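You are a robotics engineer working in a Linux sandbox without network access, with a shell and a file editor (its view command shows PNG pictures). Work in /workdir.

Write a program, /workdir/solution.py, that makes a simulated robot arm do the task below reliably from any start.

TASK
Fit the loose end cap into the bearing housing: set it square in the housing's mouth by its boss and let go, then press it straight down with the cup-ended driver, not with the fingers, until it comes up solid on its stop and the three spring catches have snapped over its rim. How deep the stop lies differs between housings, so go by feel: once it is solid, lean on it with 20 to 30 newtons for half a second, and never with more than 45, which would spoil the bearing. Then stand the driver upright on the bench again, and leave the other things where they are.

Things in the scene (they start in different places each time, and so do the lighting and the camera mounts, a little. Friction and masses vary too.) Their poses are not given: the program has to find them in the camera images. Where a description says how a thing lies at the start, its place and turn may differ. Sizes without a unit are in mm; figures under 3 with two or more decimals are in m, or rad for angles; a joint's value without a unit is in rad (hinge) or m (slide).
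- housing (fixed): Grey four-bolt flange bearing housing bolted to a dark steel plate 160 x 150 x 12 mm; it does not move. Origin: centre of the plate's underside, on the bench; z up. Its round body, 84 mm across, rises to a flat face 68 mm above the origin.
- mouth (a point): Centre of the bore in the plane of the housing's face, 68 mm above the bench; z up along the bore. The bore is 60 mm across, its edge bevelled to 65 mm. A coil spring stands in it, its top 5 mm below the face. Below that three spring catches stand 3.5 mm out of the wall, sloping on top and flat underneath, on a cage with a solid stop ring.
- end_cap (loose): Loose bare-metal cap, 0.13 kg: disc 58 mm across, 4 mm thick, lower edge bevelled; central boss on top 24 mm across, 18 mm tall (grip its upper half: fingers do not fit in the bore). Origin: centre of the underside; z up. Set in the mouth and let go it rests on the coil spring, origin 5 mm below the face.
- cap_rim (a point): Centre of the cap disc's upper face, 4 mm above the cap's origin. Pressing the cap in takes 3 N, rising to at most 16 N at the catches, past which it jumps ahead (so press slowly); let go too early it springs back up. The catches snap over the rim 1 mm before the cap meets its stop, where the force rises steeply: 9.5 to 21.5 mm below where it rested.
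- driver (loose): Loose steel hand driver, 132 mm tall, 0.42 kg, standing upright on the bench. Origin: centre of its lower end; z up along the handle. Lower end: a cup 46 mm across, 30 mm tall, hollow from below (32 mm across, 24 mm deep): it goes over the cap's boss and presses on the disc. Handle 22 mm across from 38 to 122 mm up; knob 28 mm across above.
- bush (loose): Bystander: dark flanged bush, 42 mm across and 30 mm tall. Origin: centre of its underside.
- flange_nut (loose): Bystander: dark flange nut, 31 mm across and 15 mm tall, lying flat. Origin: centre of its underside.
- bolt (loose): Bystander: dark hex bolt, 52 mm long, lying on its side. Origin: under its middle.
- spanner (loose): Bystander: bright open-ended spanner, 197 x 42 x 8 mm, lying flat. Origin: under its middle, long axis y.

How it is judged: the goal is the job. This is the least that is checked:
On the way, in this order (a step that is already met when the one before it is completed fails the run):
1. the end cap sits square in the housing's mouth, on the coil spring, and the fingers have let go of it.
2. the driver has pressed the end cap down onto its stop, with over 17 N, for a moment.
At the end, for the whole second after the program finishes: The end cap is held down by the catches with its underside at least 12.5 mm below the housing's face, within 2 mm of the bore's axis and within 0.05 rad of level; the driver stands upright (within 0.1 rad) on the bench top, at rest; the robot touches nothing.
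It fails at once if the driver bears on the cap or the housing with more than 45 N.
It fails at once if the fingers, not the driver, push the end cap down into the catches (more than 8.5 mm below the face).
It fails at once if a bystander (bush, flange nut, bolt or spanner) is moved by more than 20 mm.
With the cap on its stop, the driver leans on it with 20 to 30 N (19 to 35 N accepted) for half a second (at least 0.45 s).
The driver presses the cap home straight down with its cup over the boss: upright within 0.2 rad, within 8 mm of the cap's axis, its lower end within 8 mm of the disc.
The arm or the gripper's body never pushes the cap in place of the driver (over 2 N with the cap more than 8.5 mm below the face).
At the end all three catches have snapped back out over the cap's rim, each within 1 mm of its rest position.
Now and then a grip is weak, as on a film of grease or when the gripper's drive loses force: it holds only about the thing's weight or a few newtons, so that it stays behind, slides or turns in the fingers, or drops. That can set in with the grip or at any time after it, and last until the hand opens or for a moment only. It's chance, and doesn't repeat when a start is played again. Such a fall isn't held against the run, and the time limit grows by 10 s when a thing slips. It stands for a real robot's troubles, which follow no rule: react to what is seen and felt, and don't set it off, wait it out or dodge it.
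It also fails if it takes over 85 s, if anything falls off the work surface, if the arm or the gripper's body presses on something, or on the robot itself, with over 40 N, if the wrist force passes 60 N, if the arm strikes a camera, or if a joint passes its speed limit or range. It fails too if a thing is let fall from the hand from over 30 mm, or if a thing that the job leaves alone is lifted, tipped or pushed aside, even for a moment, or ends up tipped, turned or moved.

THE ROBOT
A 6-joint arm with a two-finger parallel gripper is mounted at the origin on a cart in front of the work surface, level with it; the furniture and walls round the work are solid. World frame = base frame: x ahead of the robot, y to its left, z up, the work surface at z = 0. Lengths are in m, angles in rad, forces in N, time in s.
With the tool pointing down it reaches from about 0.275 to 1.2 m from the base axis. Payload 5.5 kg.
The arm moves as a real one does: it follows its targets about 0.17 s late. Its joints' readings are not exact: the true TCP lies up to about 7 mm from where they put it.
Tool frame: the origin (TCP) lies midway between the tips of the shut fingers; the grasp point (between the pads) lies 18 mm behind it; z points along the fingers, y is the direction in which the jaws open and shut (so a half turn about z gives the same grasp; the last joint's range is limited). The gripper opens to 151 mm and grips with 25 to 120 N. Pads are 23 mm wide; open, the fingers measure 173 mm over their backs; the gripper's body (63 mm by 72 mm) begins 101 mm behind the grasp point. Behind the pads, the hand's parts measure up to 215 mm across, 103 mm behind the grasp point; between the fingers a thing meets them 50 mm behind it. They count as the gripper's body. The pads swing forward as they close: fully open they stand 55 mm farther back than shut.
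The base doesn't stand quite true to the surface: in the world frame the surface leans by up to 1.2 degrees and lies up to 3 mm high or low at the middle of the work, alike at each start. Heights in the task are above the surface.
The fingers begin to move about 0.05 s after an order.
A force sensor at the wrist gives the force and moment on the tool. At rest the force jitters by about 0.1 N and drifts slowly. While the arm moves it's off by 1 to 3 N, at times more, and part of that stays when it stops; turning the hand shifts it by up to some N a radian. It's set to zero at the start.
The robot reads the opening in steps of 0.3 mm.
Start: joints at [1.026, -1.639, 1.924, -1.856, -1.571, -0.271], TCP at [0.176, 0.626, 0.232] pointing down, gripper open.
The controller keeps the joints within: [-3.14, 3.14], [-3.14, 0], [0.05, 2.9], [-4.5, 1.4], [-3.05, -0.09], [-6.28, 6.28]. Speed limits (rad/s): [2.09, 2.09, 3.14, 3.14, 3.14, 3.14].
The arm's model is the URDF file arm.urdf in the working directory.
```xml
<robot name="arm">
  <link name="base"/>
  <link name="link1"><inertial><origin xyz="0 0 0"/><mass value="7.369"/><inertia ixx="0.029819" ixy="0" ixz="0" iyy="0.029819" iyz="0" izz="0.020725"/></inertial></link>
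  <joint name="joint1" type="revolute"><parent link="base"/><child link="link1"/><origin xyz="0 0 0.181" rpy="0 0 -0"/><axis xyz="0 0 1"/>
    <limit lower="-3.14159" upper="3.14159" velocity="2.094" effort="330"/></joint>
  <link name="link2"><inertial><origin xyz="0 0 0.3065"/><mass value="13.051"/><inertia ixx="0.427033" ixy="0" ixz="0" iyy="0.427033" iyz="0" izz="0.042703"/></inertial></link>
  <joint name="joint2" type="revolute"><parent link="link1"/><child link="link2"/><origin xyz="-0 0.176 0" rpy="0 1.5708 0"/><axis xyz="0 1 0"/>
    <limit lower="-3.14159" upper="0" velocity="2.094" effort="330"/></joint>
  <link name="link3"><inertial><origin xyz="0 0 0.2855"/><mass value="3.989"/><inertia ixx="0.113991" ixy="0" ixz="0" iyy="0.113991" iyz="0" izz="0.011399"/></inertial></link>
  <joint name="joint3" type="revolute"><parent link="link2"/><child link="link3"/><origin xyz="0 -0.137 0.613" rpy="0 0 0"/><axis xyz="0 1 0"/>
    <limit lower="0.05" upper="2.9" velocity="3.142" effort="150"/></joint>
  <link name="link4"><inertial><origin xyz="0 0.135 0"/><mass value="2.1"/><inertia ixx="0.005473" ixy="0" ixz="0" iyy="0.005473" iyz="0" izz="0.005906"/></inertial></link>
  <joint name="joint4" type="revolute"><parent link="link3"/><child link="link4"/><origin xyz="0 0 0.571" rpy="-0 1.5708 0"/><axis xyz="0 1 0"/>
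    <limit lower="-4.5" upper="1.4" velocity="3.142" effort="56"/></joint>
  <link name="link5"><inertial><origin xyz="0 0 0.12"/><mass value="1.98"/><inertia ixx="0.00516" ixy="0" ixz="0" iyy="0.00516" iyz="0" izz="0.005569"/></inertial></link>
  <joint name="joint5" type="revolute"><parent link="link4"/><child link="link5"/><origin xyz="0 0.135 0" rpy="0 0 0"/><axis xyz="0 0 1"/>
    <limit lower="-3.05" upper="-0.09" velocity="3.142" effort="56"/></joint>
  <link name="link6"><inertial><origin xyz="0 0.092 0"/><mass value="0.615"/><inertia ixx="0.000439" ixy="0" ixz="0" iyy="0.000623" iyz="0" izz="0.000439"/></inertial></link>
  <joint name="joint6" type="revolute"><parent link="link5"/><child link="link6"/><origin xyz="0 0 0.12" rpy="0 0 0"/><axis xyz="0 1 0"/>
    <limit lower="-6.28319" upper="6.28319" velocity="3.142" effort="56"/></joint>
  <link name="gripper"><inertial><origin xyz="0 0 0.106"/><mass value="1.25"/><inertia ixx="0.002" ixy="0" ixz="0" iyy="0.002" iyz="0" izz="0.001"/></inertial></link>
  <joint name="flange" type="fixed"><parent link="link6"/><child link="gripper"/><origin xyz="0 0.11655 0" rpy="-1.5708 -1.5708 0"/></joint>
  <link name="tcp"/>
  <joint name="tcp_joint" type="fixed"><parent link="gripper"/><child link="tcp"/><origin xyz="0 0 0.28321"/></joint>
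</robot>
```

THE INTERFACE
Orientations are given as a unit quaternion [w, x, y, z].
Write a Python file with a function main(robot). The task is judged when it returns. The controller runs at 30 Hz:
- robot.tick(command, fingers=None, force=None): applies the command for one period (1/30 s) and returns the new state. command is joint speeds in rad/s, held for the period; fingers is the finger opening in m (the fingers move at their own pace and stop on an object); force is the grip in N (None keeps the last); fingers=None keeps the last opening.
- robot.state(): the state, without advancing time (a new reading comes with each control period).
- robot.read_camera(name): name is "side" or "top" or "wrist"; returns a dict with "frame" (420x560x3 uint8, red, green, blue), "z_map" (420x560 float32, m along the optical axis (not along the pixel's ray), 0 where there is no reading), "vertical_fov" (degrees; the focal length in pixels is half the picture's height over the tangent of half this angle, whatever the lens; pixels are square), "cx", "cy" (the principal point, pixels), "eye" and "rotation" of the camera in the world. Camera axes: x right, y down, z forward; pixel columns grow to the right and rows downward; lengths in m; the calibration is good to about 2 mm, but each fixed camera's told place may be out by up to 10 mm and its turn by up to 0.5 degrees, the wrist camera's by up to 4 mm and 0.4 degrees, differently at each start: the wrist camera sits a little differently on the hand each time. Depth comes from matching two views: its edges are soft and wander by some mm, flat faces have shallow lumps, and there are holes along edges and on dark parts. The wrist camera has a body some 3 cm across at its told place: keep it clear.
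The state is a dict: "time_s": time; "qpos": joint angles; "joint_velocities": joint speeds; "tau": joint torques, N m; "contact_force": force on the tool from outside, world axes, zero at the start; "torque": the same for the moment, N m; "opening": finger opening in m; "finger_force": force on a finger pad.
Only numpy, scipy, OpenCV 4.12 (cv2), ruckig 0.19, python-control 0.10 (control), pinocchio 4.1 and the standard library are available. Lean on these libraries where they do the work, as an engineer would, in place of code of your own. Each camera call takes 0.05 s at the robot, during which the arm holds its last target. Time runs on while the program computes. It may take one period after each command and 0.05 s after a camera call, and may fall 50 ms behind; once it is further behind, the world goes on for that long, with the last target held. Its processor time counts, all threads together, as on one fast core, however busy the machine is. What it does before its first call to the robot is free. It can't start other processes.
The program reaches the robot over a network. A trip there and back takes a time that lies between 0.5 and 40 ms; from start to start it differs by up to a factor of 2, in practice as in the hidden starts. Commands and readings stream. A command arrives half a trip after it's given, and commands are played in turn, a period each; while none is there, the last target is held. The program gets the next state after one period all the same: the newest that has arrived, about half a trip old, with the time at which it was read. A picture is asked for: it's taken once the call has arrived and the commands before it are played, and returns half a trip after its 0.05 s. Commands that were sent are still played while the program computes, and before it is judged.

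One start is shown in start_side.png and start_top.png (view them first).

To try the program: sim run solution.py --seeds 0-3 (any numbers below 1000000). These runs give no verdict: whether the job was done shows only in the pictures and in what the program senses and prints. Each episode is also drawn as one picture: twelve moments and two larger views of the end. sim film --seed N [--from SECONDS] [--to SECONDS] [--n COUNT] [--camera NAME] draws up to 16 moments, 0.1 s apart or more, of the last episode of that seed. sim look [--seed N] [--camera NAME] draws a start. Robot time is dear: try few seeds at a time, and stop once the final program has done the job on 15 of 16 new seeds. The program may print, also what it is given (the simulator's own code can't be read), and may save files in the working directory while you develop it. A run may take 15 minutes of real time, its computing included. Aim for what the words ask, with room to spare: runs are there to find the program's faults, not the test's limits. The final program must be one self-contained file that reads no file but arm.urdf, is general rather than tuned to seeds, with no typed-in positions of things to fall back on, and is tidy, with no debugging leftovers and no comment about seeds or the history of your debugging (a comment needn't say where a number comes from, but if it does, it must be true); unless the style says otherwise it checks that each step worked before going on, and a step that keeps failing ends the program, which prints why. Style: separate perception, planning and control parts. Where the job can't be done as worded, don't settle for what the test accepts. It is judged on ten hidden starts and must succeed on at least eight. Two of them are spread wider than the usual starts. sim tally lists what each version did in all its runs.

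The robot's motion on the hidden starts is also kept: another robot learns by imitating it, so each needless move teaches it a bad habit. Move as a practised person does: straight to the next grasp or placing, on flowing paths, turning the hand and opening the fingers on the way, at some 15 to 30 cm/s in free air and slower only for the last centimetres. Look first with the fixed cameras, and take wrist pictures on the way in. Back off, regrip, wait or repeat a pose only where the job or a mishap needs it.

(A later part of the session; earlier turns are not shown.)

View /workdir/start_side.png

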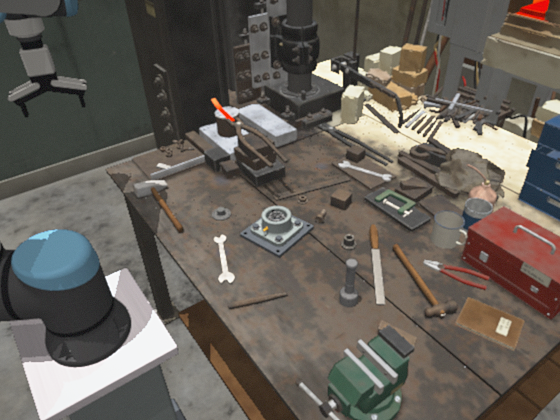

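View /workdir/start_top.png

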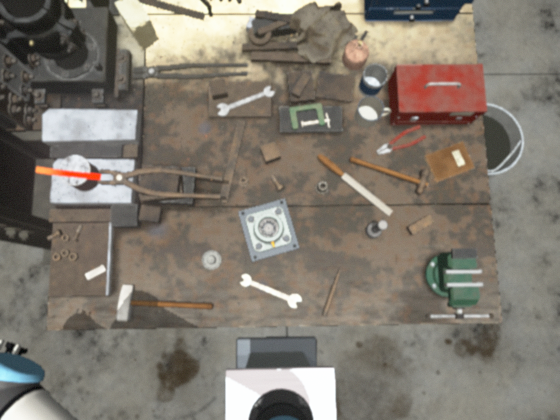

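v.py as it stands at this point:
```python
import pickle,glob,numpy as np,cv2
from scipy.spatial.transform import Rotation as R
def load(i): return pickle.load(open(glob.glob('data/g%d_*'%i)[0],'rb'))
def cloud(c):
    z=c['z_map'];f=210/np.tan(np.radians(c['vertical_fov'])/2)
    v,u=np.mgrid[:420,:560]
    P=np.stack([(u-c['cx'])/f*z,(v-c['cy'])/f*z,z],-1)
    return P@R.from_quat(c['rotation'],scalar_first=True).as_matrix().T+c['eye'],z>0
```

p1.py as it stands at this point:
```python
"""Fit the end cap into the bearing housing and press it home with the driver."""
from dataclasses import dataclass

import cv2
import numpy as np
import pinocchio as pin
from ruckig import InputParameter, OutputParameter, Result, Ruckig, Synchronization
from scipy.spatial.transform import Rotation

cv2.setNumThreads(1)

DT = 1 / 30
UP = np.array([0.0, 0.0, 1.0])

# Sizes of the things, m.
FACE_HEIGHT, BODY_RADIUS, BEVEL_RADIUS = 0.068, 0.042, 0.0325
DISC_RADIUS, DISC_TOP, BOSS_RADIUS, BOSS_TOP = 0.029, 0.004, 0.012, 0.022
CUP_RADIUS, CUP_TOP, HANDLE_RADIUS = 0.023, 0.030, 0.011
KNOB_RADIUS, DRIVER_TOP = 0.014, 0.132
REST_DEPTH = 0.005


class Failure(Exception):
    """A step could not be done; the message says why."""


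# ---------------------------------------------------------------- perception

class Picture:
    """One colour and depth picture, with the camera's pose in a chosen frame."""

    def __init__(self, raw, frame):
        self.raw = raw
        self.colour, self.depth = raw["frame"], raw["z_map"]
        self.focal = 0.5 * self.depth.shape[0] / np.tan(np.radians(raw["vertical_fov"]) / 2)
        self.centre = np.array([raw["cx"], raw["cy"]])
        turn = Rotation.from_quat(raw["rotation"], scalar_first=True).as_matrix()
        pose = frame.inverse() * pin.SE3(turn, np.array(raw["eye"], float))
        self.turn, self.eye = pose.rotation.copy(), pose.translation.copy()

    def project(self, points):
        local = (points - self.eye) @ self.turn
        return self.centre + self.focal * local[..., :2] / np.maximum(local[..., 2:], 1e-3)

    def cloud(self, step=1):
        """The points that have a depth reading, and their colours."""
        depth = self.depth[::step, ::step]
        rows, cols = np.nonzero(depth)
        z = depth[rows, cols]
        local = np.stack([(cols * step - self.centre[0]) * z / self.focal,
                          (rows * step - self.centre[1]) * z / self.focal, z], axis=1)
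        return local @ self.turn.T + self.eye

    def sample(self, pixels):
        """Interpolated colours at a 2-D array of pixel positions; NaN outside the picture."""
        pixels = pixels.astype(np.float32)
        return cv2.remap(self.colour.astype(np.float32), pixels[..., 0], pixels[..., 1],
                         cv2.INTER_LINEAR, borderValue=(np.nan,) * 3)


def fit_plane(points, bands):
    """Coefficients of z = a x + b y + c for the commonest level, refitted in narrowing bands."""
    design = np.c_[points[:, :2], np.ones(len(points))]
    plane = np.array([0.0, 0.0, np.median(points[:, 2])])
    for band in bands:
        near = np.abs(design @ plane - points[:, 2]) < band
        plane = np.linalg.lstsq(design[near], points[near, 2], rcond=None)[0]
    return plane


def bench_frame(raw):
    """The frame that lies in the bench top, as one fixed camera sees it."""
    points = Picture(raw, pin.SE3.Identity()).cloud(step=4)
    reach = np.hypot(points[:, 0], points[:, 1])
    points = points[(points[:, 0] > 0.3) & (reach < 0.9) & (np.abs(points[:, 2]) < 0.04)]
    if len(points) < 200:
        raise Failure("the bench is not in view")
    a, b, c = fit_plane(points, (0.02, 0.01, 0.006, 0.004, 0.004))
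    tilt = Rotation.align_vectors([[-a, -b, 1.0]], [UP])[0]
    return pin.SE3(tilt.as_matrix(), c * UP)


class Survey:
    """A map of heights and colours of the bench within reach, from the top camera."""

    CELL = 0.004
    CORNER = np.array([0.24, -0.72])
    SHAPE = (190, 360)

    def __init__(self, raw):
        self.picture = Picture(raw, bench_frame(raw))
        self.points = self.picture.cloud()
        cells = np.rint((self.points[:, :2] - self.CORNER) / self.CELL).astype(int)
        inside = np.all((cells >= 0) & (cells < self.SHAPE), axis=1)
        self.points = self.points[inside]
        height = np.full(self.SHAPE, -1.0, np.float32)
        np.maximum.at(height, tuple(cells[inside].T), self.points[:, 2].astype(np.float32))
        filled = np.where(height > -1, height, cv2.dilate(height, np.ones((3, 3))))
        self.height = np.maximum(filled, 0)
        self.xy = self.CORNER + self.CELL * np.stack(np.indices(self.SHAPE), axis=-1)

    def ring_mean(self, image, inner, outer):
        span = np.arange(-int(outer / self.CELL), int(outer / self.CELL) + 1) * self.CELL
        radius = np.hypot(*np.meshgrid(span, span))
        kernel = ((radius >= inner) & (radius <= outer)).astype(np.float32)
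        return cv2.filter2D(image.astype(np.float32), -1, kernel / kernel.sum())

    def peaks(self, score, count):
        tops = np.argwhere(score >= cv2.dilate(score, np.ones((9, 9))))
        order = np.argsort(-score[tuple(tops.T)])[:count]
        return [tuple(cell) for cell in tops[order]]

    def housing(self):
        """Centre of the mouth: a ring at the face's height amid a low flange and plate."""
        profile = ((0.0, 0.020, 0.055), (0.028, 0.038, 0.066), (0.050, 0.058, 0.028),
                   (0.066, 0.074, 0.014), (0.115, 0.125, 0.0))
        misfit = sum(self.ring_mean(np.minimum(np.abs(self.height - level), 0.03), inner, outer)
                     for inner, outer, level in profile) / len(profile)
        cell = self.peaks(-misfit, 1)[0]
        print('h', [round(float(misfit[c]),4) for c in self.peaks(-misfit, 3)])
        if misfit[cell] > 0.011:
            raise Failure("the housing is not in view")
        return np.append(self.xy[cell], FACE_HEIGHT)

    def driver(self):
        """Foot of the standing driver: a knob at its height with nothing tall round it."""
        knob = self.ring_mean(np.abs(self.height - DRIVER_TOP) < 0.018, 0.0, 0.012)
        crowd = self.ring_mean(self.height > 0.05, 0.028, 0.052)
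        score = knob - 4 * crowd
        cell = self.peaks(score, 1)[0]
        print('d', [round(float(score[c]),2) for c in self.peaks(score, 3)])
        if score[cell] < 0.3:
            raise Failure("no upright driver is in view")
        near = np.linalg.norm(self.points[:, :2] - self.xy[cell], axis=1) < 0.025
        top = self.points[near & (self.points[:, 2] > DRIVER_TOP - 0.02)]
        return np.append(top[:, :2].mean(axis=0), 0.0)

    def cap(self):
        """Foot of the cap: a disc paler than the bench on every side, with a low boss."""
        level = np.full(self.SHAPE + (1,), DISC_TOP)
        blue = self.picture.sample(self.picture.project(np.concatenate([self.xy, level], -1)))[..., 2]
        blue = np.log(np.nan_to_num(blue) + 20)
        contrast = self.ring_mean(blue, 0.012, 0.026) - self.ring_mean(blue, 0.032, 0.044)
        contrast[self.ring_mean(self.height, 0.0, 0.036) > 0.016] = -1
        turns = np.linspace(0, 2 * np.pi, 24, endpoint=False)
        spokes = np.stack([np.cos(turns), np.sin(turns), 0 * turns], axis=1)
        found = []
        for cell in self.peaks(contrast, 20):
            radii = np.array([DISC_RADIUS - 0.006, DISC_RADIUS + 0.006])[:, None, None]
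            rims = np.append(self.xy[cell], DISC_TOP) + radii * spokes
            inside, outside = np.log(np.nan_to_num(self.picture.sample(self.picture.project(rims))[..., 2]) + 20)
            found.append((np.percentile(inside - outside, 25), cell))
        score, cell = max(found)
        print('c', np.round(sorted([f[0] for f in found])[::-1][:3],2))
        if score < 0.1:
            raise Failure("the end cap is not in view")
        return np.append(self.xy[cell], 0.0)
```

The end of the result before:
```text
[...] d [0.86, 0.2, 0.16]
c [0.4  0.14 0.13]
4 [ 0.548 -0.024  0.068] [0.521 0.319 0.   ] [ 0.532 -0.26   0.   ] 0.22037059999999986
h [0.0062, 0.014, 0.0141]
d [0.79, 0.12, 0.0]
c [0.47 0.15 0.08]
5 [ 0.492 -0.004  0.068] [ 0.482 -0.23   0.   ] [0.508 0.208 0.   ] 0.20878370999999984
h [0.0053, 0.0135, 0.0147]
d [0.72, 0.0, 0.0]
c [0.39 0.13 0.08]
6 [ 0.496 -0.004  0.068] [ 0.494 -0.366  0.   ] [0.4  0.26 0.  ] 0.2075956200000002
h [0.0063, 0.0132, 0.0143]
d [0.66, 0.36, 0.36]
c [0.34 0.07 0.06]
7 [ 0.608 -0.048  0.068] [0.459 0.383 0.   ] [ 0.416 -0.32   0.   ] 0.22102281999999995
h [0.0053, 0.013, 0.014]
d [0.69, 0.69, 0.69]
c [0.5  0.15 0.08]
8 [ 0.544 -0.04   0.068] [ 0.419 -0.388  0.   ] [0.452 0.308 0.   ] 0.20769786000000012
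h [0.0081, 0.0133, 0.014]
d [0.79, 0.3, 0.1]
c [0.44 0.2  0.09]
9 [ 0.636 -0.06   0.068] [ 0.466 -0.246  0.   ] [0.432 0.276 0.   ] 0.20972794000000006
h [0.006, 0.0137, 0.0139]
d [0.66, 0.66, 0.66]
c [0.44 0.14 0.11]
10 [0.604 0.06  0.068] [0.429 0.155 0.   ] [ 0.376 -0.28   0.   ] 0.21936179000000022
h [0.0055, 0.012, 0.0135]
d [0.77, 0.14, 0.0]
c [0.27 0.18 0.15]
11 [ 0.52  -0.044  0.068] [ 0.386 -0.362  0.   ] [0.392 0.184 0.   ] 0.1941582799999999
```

```bash
cd /workdir; python3 - <<'E'
from v import *
from p1 import *
for i in range(12):
    s=Survey(load(i)['top']);self=s
    level = np.full(self.SHAPE + (1,), DISC_TOP)
    col = np.log(np.nan_to_num(self.picture.sample(self.picture.project(np.concatenate([self.xy, level], -1))))+20)
    blue=col[...,2]
    contrast = self.ring_mean(blue, 0.012, 0.026) - self.ring_mean(blue, 0.032, 0.044)
    contrast[self.ring_mean(self.height, 0.0, 0.036) > 0.016] = -1
    bump=self.ring_mean(self.height,0,.011)-self.ring_mean(self.height,.024,.036)
    grey=self.ring_mean(col[...,0]-col[...,2],0,.024)
    turns = np.linspace(0, 2 * np.pi, 24, endpoint=False)
    spokes = np.stack([np.cos(turns), np.sin(turns), 0 * turns], axis=1)
    f=[]
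    for cell in self.peaks(contrast, 20):
        radii = np.array([DISC_RADIUS - 0.006, DISC_RADIUS + 0.006])[:, None, None]
        rims = np.append(self.xy[cell], DISC_TOP) + radii * spokes
        inside, outside = np.log(np.nan_to_num(self.picture.sample(self.picture.project(rims))[..., 2]) + 20)
        f.append((np.percentile(inside - outside, 25),np.percentile(inside - outside, 10),bump[cell]*1000,grey[cell],*self.xy[cell]))
    print(i,*[np.round(x,2) for x in sorted(f)[::-1][:3]])
E
```

```text
0 [ 4.200e-01  4.100e-01  1.291e+01  1.000e-02  4.700e-01 -1.300e-01] [ 0.16  0.   13.28  0.04  0.38  0.46] [ 0.13 -0.02  0.    0.03  0.94 -0.7 ]
1 [ 0.34  0.32 10.64  0.06  0.47 -0.3 ] [0.12 0.01 5.36 0.13 0.94 0.18] [ 0.1  -0.01  0.    0.1   0.94 -0.69]
2 [ 0.3   0.26 16.32  0.02  0.54 -0.25] [ 0.12 -0.02 -0.    0.04  0.96 -0.71] [0.1  0.01 3.29 0.1  0.96 0.17]
3 [ 0.54  0.49 15.09 -0.    0.53 -0.23] [0.09 0.03 3.94 0.08 0.96 0.16] [ 0.07  0.01 -5.8   0.11  0.31  0.35]
4 [ 4.00e-01  3.80e-01  1.36e+01  1.00e-02  5.30e-01 -2.60e-01] [ 0.14 -0.    0.    0.02  0.94 -0.7 ] [0.13 0.04 1.64 0.04 0.95 0.17]
5 [ 0.47  0.45 14.93  0.06  0.51  0.21] [ 0.15 -0.01  7.82  0.08  0.38  0.46] [0.08 0.04 5.84 0.01 0.95 0.16]
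6 [ 3.900e-01  3.700e-01  1.691e+01 -1.000e-02  4.000e-01  2.600e-01] [0.13 0.02 5.27 0.07 0.95 0.16] [ 0.08  0.01 -0.05  0.02  0.95 -0.7 ]
7 [ 0.34  0.32 11.02  0.    0.42 -0.32] [ 0.07  0.03  2.05  0.04  0.35 -0.08] [0.06 0.01 2.   0.06 0.4  0.06]
8 [ 0.5   0.45 13.72  0.09  0.45  0.31] [ 0.15 -0.01  8.25  0.1   0.38  0.46] [ 0.08  0.02 -0.    0.06  0.94 -0.71]
9 [ 0.44  0.41 14.09  0.02  0.43  0.28] [ 0.2  -0.02 10.02  0.05  0.39  0.47] [ 0.09  0.01  1.55 -0.06  0.57 -0.02]
10 [ 0.44  0.42 15.2   0.04  0.38 -0.28] [ 0.14  0.03 -0.    0.05  0.95 -0.7 ] [0.11 0.02 3.91 0.1  0.96 0.17]
11 [ 0.27  0.12 14.74  0.    0.39  0.18] [0.18 0.04 8.55 0.03 0.36 0.46] [0.15 0.02 4.72 0.08 0.94 0.16]
```

```bash
cd /workdir; python3 - <<'E'
s=open('p1.py').read()
s=s.replace("found.append((np.percentile(inside - outside, 25), cell))","found.append((np.percentile(inside - outside, 10) + 10 * boss[cell], cell))")
s=s.replace("        turns = np.linspace(0, 2 * np.pi, 24","        boss = self.ring_mean(self.height, 0.0, 0.011) - self.ring_mean(self.height, 0.024, 0.036)\n        turns = np.linspace(0, 2 * np.pi, 24")
s=s.replace("if score < 0.1:","if score < 0.15:")
s='\n'.join(l for l in s.split('\n') if not l.strip().startswith('print('))
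open('p1.py','w').write(s)
E
cat > p2.py <<'E'

class Axes:
    def __init__(self, position, acceleration, jerk):
        n = len(position)
        self.generator, self.given, self.next = Ruckig(n, DT), InputParameter(n), OutputParameter(n)
        self.given.current_position = self.given.target_position = list(position)
        self.given.max_velocity = [1.0] * n
        self.given.max_acceleration, self.given.max_jerk = acceleration, jerk
        self.given.synchronization = Synchronization.Phase
        self.done = True
    def aim(self, goal, speeds):
        self.given.target_position, self.given.max_velocity = list(goal), list(speeds)
        self.done = False
    def advance(self):
        self.done = self.generator.update(self.given, self.next) != Result.Working
        self.next.pass_to_input(self.given)
        return np.array(self.given.current_position)

class Arm:
    def __init__(self, robot, frame):
        self.robot,self.frame=robot,frame
        self.model=pin.buildModelFromUrdf('arm.urdf');self.data=self.model.createData();self.tcp=self.model.getFrameId('tcp')
        self.state=robot.state();self.q=self.state['qpos'].copy()
        T=self.pose(self.q);yaw=np.arctan2(T.rotation[1,0],T.rotation[0,0])
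        self.lat=Axes([*T.translation[:2],yaw],[.8,.8,4],[5,5,25]);self.ver=Axes([T.translation[2]],[.8],[6])
        self.fingers=None;self.force=None
    def pose(self,q):
        pin.framesForwardKinematics(self.model,self.data,q);return self.frame.inverse()*self.data.oMf[self.tcp]
    def step(self):
        x,y,yaw=self.lat.advance();z,=self.ver.advance()
        G=pin.SE3(pin.rpy.rpyToMatrix(np.pi,0,yaw),np.array([x,y,z]))
        q=self.q.copy()
        for _ in range(2):
            e=pin.log6(self.pose(q).inverse()*G).vector
            q+=np.linalg.solve(pin.computeFrameJacobian(self.model,self.data,q,self.tcp),e)
        v=(q-self.q)/DT;self.q=q
        self.state=self.robot.tick(v,self.fingers,self.force)
    def go(self,p,yaw,v=.25,wait=12):
        self.lat.aim([p[0],p[1],yaw],[v,v,1.5]);self.ver.aim([p[2]],[v])
        while not(self.lat.done and self.ver.done): self.step()
        for _ in range(wait): self.step()
E
cat > rec.py <<'E'

import pickle, os
class Rec:
    def __init__(s,r): s.r=r;s.ticks=[];s.pics=[]
    def tick(s,c,fingers=None,force=None):
        st=s.r.tick(c,fingers,force);s.ticks.append((np.array(c),fingers,force,st));return st
    def state(s): return s.r.state()
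    def read_camera(s,n):
        c=s.r.read_camera(n);s.pics.append((n,len(s.ticks),c,s.r.state()));return c
_main=main
def main(robot):
    r=Rec(robot)
    try: _main(r)
    finally:
        os.makedirs('logs',exist_ok=True)
        e=r.pics[0][2]['eye'];name='logs/%d.pkl'%(int(abs(e[0]*1e6)))
        pickle.dump((r.ticks,r.pics),open(name,'wb'));print('log',name)
E
cat > e1.py <<'E'
def main(robot):
    top=robot.read_camera('top');s=Survey(top)
    B=bench_frame(top);B.translation=np.zeros(3)
    a=Arm(robot,B);c,h,d=s.cap(),s.housing(),s.driver()
    a.fingers=.06
    a.go(c+.2*UP,0);robot.read_camera('wrist')
    a.ver.aim([.06],[.15])
    for k in range(40):
        a.step()
        if k in(10,20): robot.read_camera('wrist')
    a.go(c+.06*UP,0);robot.read_camera('wrist')
    a.go(c+.2*UP,0,wait=0)
    a.lat.aim([*h[:2],0],[.1,.1,1])
    for k in range(25): a.step()
    robot.read_camera('wrist')
    a.go(h+.13*UP,0);robot.read_camera('wrist')
    a.fingers=.024
    a.go(h+.04*UP,0);robot.read_camera('wrist')
    a.fingers=.06
    a.go(h+.15*UP,0,wait=0)
    a.go(d+.22*UP,0);robot.read_camera('wrist')
    a.go(d+.16*UP,0);robot.read_camera('wrist')
E
cat p1.py p2.py e1.py rec.py > dev.py; sim run dev.py --seeds 0-1
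```

```text
seed 0: ran (16.35 s, 0.07 s of it while the program computed)
  peaks (forces smoothed over 0.04 s; joint_speed as a share of its limit): {'wrist_N': 1.62, 'joint_speed': 0.34}
  printed:
    log logs/405427.pkl
seed 1: ran (17.26 s, 0.07 s of it while the program computed)
  peaks (forces smoothed over 0.04 s; joint_speed as a share of its limit): {'wrist_N': 1.54, 'joint_speed': 0.37}
  printed:
    log logs/400265.pkl
seed 0 drawn, picture: /workdir/pics/film_14_0.png
seed 1 drawn, picture: /workdir/pics/film_14_1.png
2 run
```

```bash
cd /workdir; python3 - <<'E'
from v import *
t,p=pickle.load(open('logs/405427.pkl','rb'))
ims=[];
for n,k,c,s in p[1:]:
    P,ok=cloud(c);h=cv2.applyColorMap(np.clip((P[...,2]+.01)/.14*255,0,255).astype('u1'),cv2.COLORMAP_TURBO);h[~ok]=0
    ims.append(np.vstack([c['frame'][...,::-1],h]))
cv2.imwrite('a.png',np.vstack([np.hstack([ims[i] for i in (0,1,3,4)]),np.hstack(ims[5:9])]))
import matplotlib.pyplot as plt
T=np.array([x[3]['time_s'] for x in t]);q=np.array([x[3]['qpos'] for x in t]);qc=np.cumsum([x[0] for x in t],0)/30+q[0]
f,a=plt.subplots(4,figsize=(14,12));a[0].plot(T,qc-q);a[1].plot(T,[x[3]['contact_force'] for x in t]);a[2].plot(T,[x[3]['opening'] for x in t]);a[3].plot(T,[x[3]['joint_velocities'] for x in t]);a[3].plot(T,[x[0] for x in t],':');f.savefig('b.png')
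print(np.unique(np.diff(T).round(3),return_counts=True))
E
```

View /workdir/a.png

View /workdir/b.png

```text
(array([0.033, 0.083, 0.092]), array([425,   6,   2]))
```

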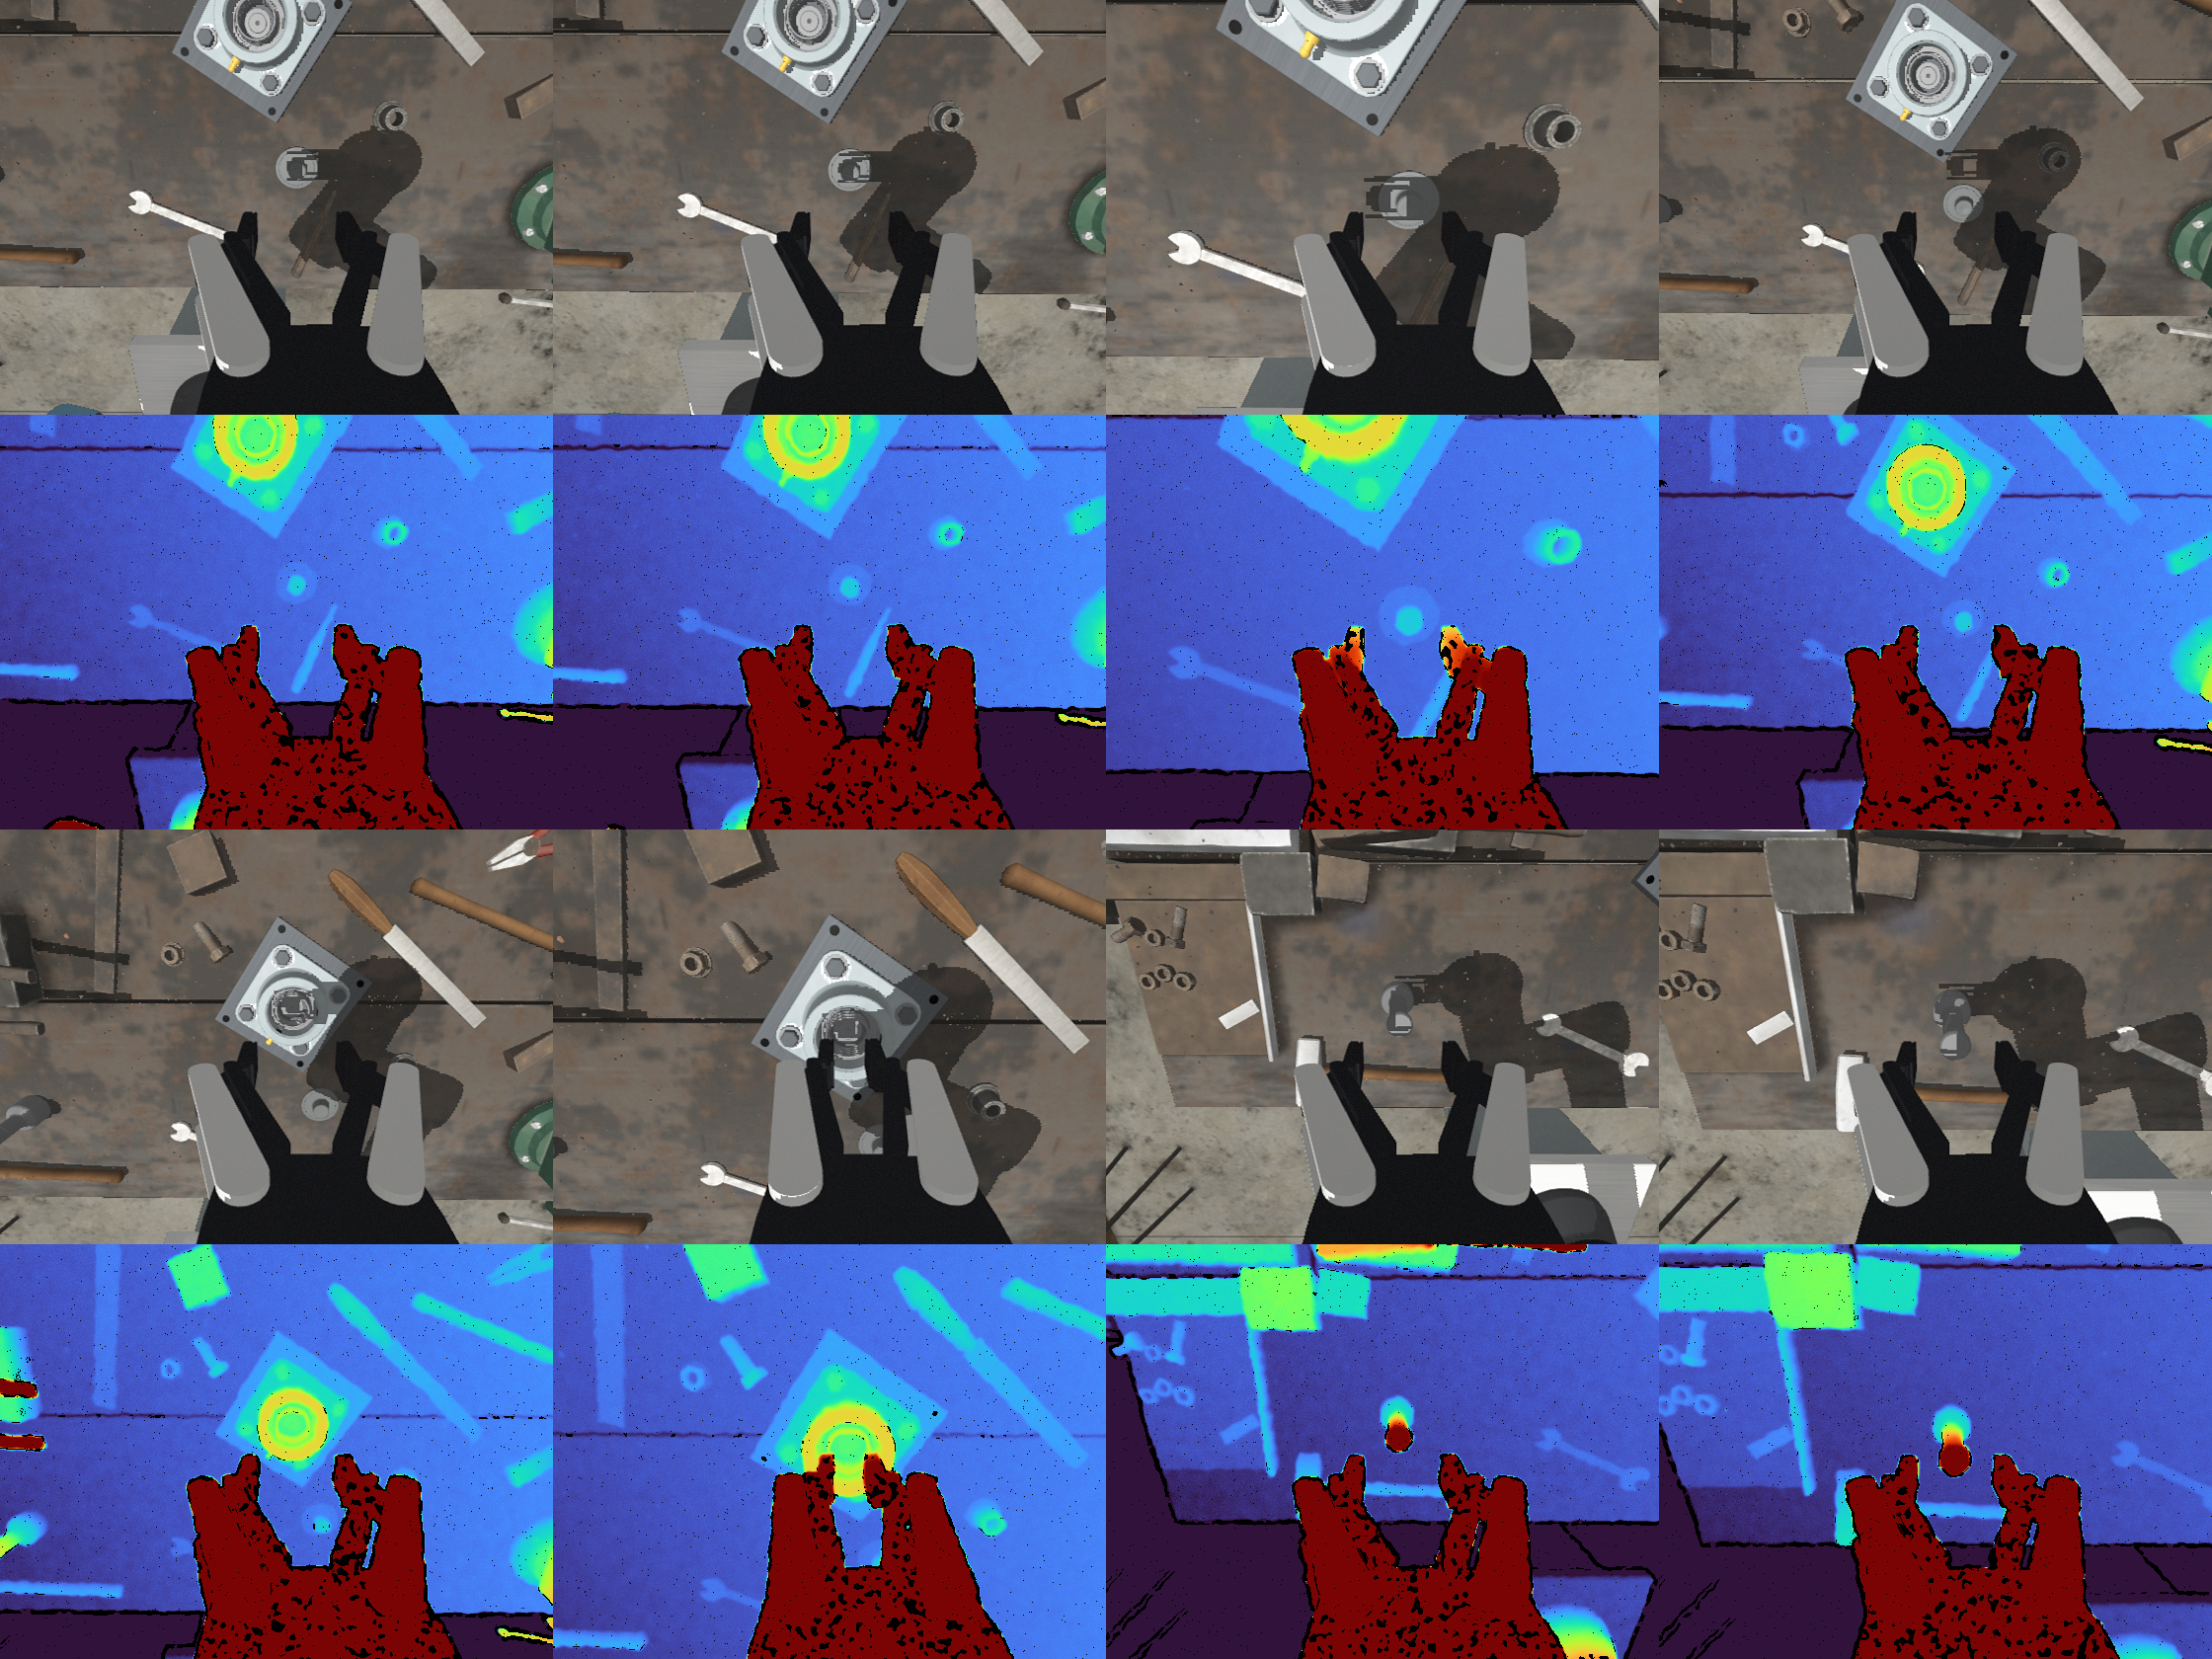

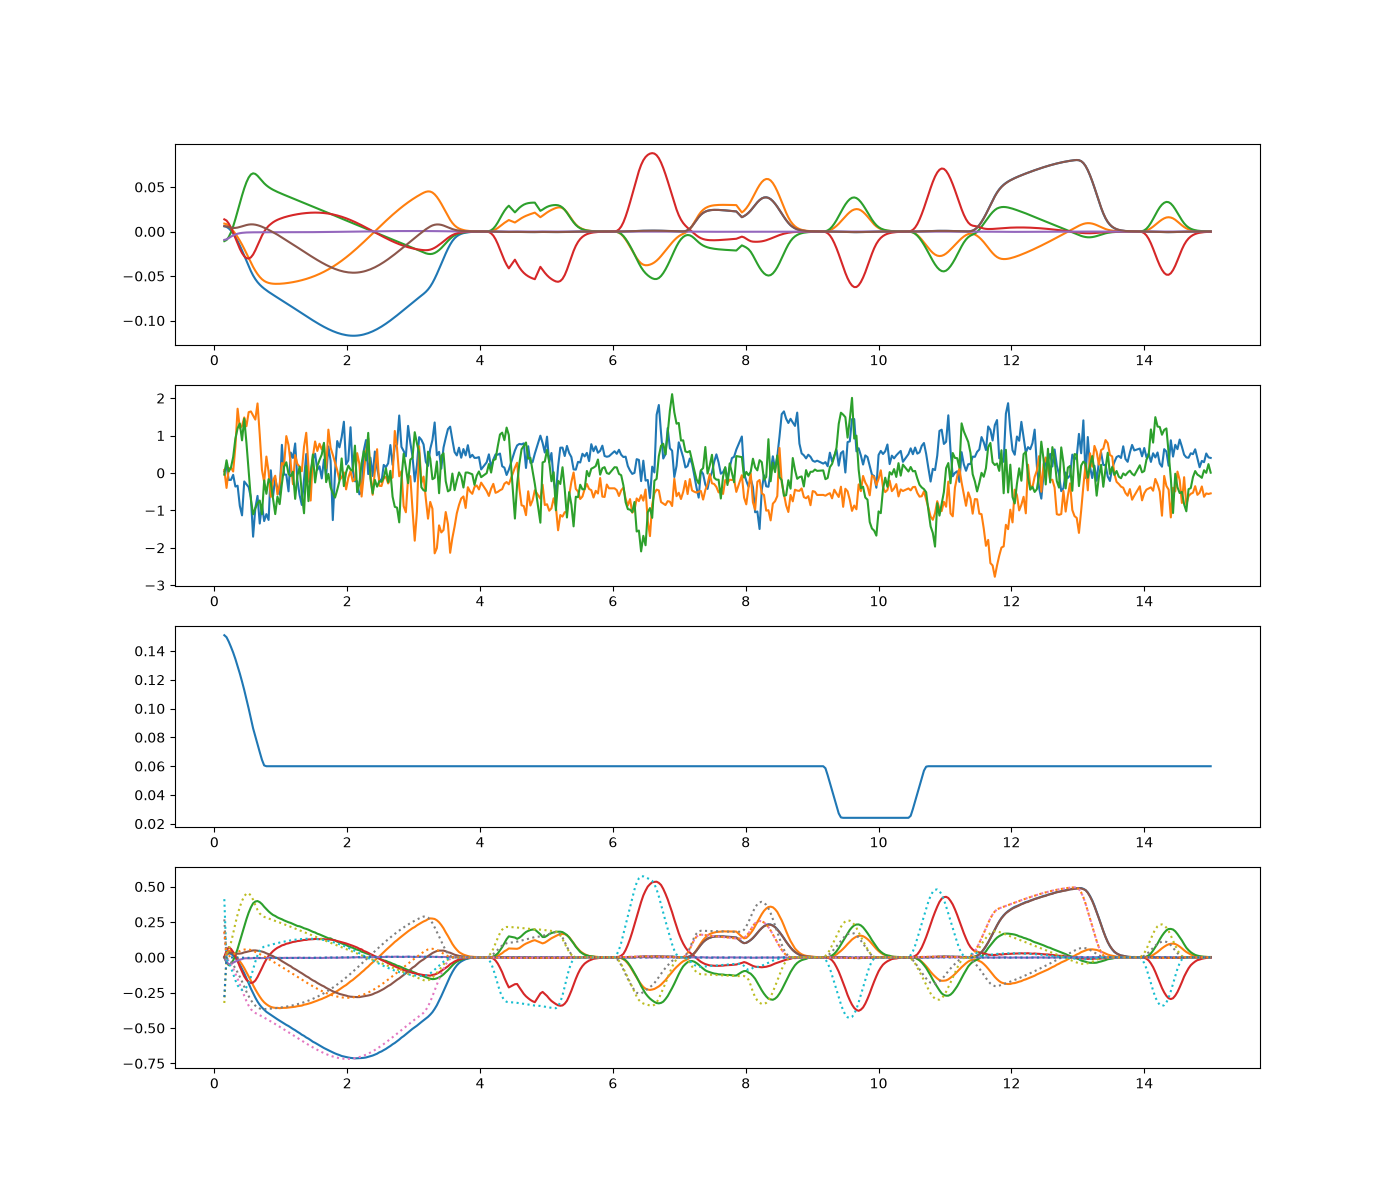

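```bash
cd /workdir; python3 - <<'E'
from v import *
from p1 import *
rows=[]
for log in('405427','400265'):
  t,p=pickle.load(open('logs/%s.pkl'%log,'rb'))
  B=bench_frame(p[0][2]);B.translation=np.zeros(3);s=Survey(p[0][2]);c,h,d=s.cap(),s.housing(),s.driver()
  print(c,h,d)
  a=[];b=[]
  for i,o in((4,c),(6,h),(7,h),(9,d+.1*UP)):
    P=Picture(p[i][2],B);u,v=P.project(o).astype(int);W,ok=cloud(p[i][2]);H=(W@B.rotation)[...,2]
    sl=np.s_[v-60:v+60,u-60:u+60];top=np.percentile(H[sl][ok[sl]&(H[sl]<.14)],99) if i==9 else (0.025 if i==4 else .072)
    hh=cv2.applyColorMap(np.clip((H-top+.03)/.033*255,0,255).astype('u1'),cv2.COLORMAP_TURBO);hh[~ok]=0
    a.append(P.colour[sl][...,::-1]);b.append(hh[sl])
  rows+=[np.hstack(a),np.hstack(b)]
  for i in range(1,10):
    P=Picture(p[i][2],B);X=P.cloud();o=c if i<5 else h if i<8 else d
    r=np.linalg.norm(X[:,:2]-o[:2],axis=1);pl=fit_plane(X[(r<.25)&(abs(X[:,2])<.015)],(.008,.004,.002));z0=pl@[*o[:2],1]
    top=BOSS_TOP if i<5 else FACE_HEIGHT if i<8 else DRIVER_TOP
    k=(r<(.065 if top==FACE_HEIGHT else .04))&(abs(X[:,2]-z0-top)<.003)
    print(i,(pl*1000).round(1),round(z0*1e3,1),(X[k].mean(0)*1e3).round(1),round((np.median(X[k,2])-z0)*1e3,1),k.sum())
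cv2.imwrite('a.png',cv2.resize(np.vstack(rows),None,fx=3.5,fy=3.5,interpolation=0))
E
```

View /workdir/a.png

```text
[ 0.472 -0.128  0.   ] [ 0.644 -0.088  0.068] [0.47039338 0.31939388 0.        ]
1 [ 3.3 -5.7  2. ] 4.3 [ 469.7 -136.7   25.8] 21.5 204
2 [ 2.9 -5.5  2.1] 4.1 [ 469.3 -136.4   25.4] 21.3 233
3 [ 3.1 -5.6  2. ] 4.2 [ 469.6 -136.8   25.9] 21.8 316
4 [ 3.2 -5.8  2.1] 4.4 [ 469.8 -136.8   26. ] 21.7 518
5 [ 4.  -5.6  1.7] 4.7 [639.5 -89.5  72.5] 67.8 2153
6 [ 5.8 -4.9  0.8] 5.0 [640.3 -90.1  72.6] 67.7 1517
7 [ 5.6 -4.8  1.1] 5.1 [648.6 -89.8  72.9] 67.9 2264
8 [ 9.7  2.3 -1.5] 3.8 [464.  318.8 135.6] 131.8 392
9 [10.   2.3 -1.5] 3.9 [463.5 317.6 135.8] 132.0 640
[ 0.472 -0.304  0.   ] [0.472 0.152 0.068] [0.45177168 0.32885314 0.        ]
1 [  4.1 -17.5   0.5] 7.7 [ 479.2 -318.8   29.6] 21.9 235
2 [  4.3 -17.4   0.3] 7.7 [ 480.  -319.3   29.6] 22.0 236
3 [  4.1 -17.2   0.5] 7.7 [ 479.1 -319.2   29.7] 22.2 315
4 [  4.3 -17.4   0.8] 8.1 [ 479.1 -318.2   30.1] 22.1 539
5 [  4.9 -16.9   0.4] 0.2 [465.2  97.1  67.4] 67.3 96
6 [ 11.8 -12.2  -0.4] 3.3 [482.  136.7  71.2] 67.9 1554
7 [ 11.8 -12.2  -0.1] 3.6 [487.8 136.6  71.8] 68.3 2519
8 [13.8 -6.8 -1.9] 2.1 [459.7 321.6 134.5] 132.5 408
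9 [14.  -7.5 -1.6] 2.3 [459.9 321.8 134.7] 132.5 658
```

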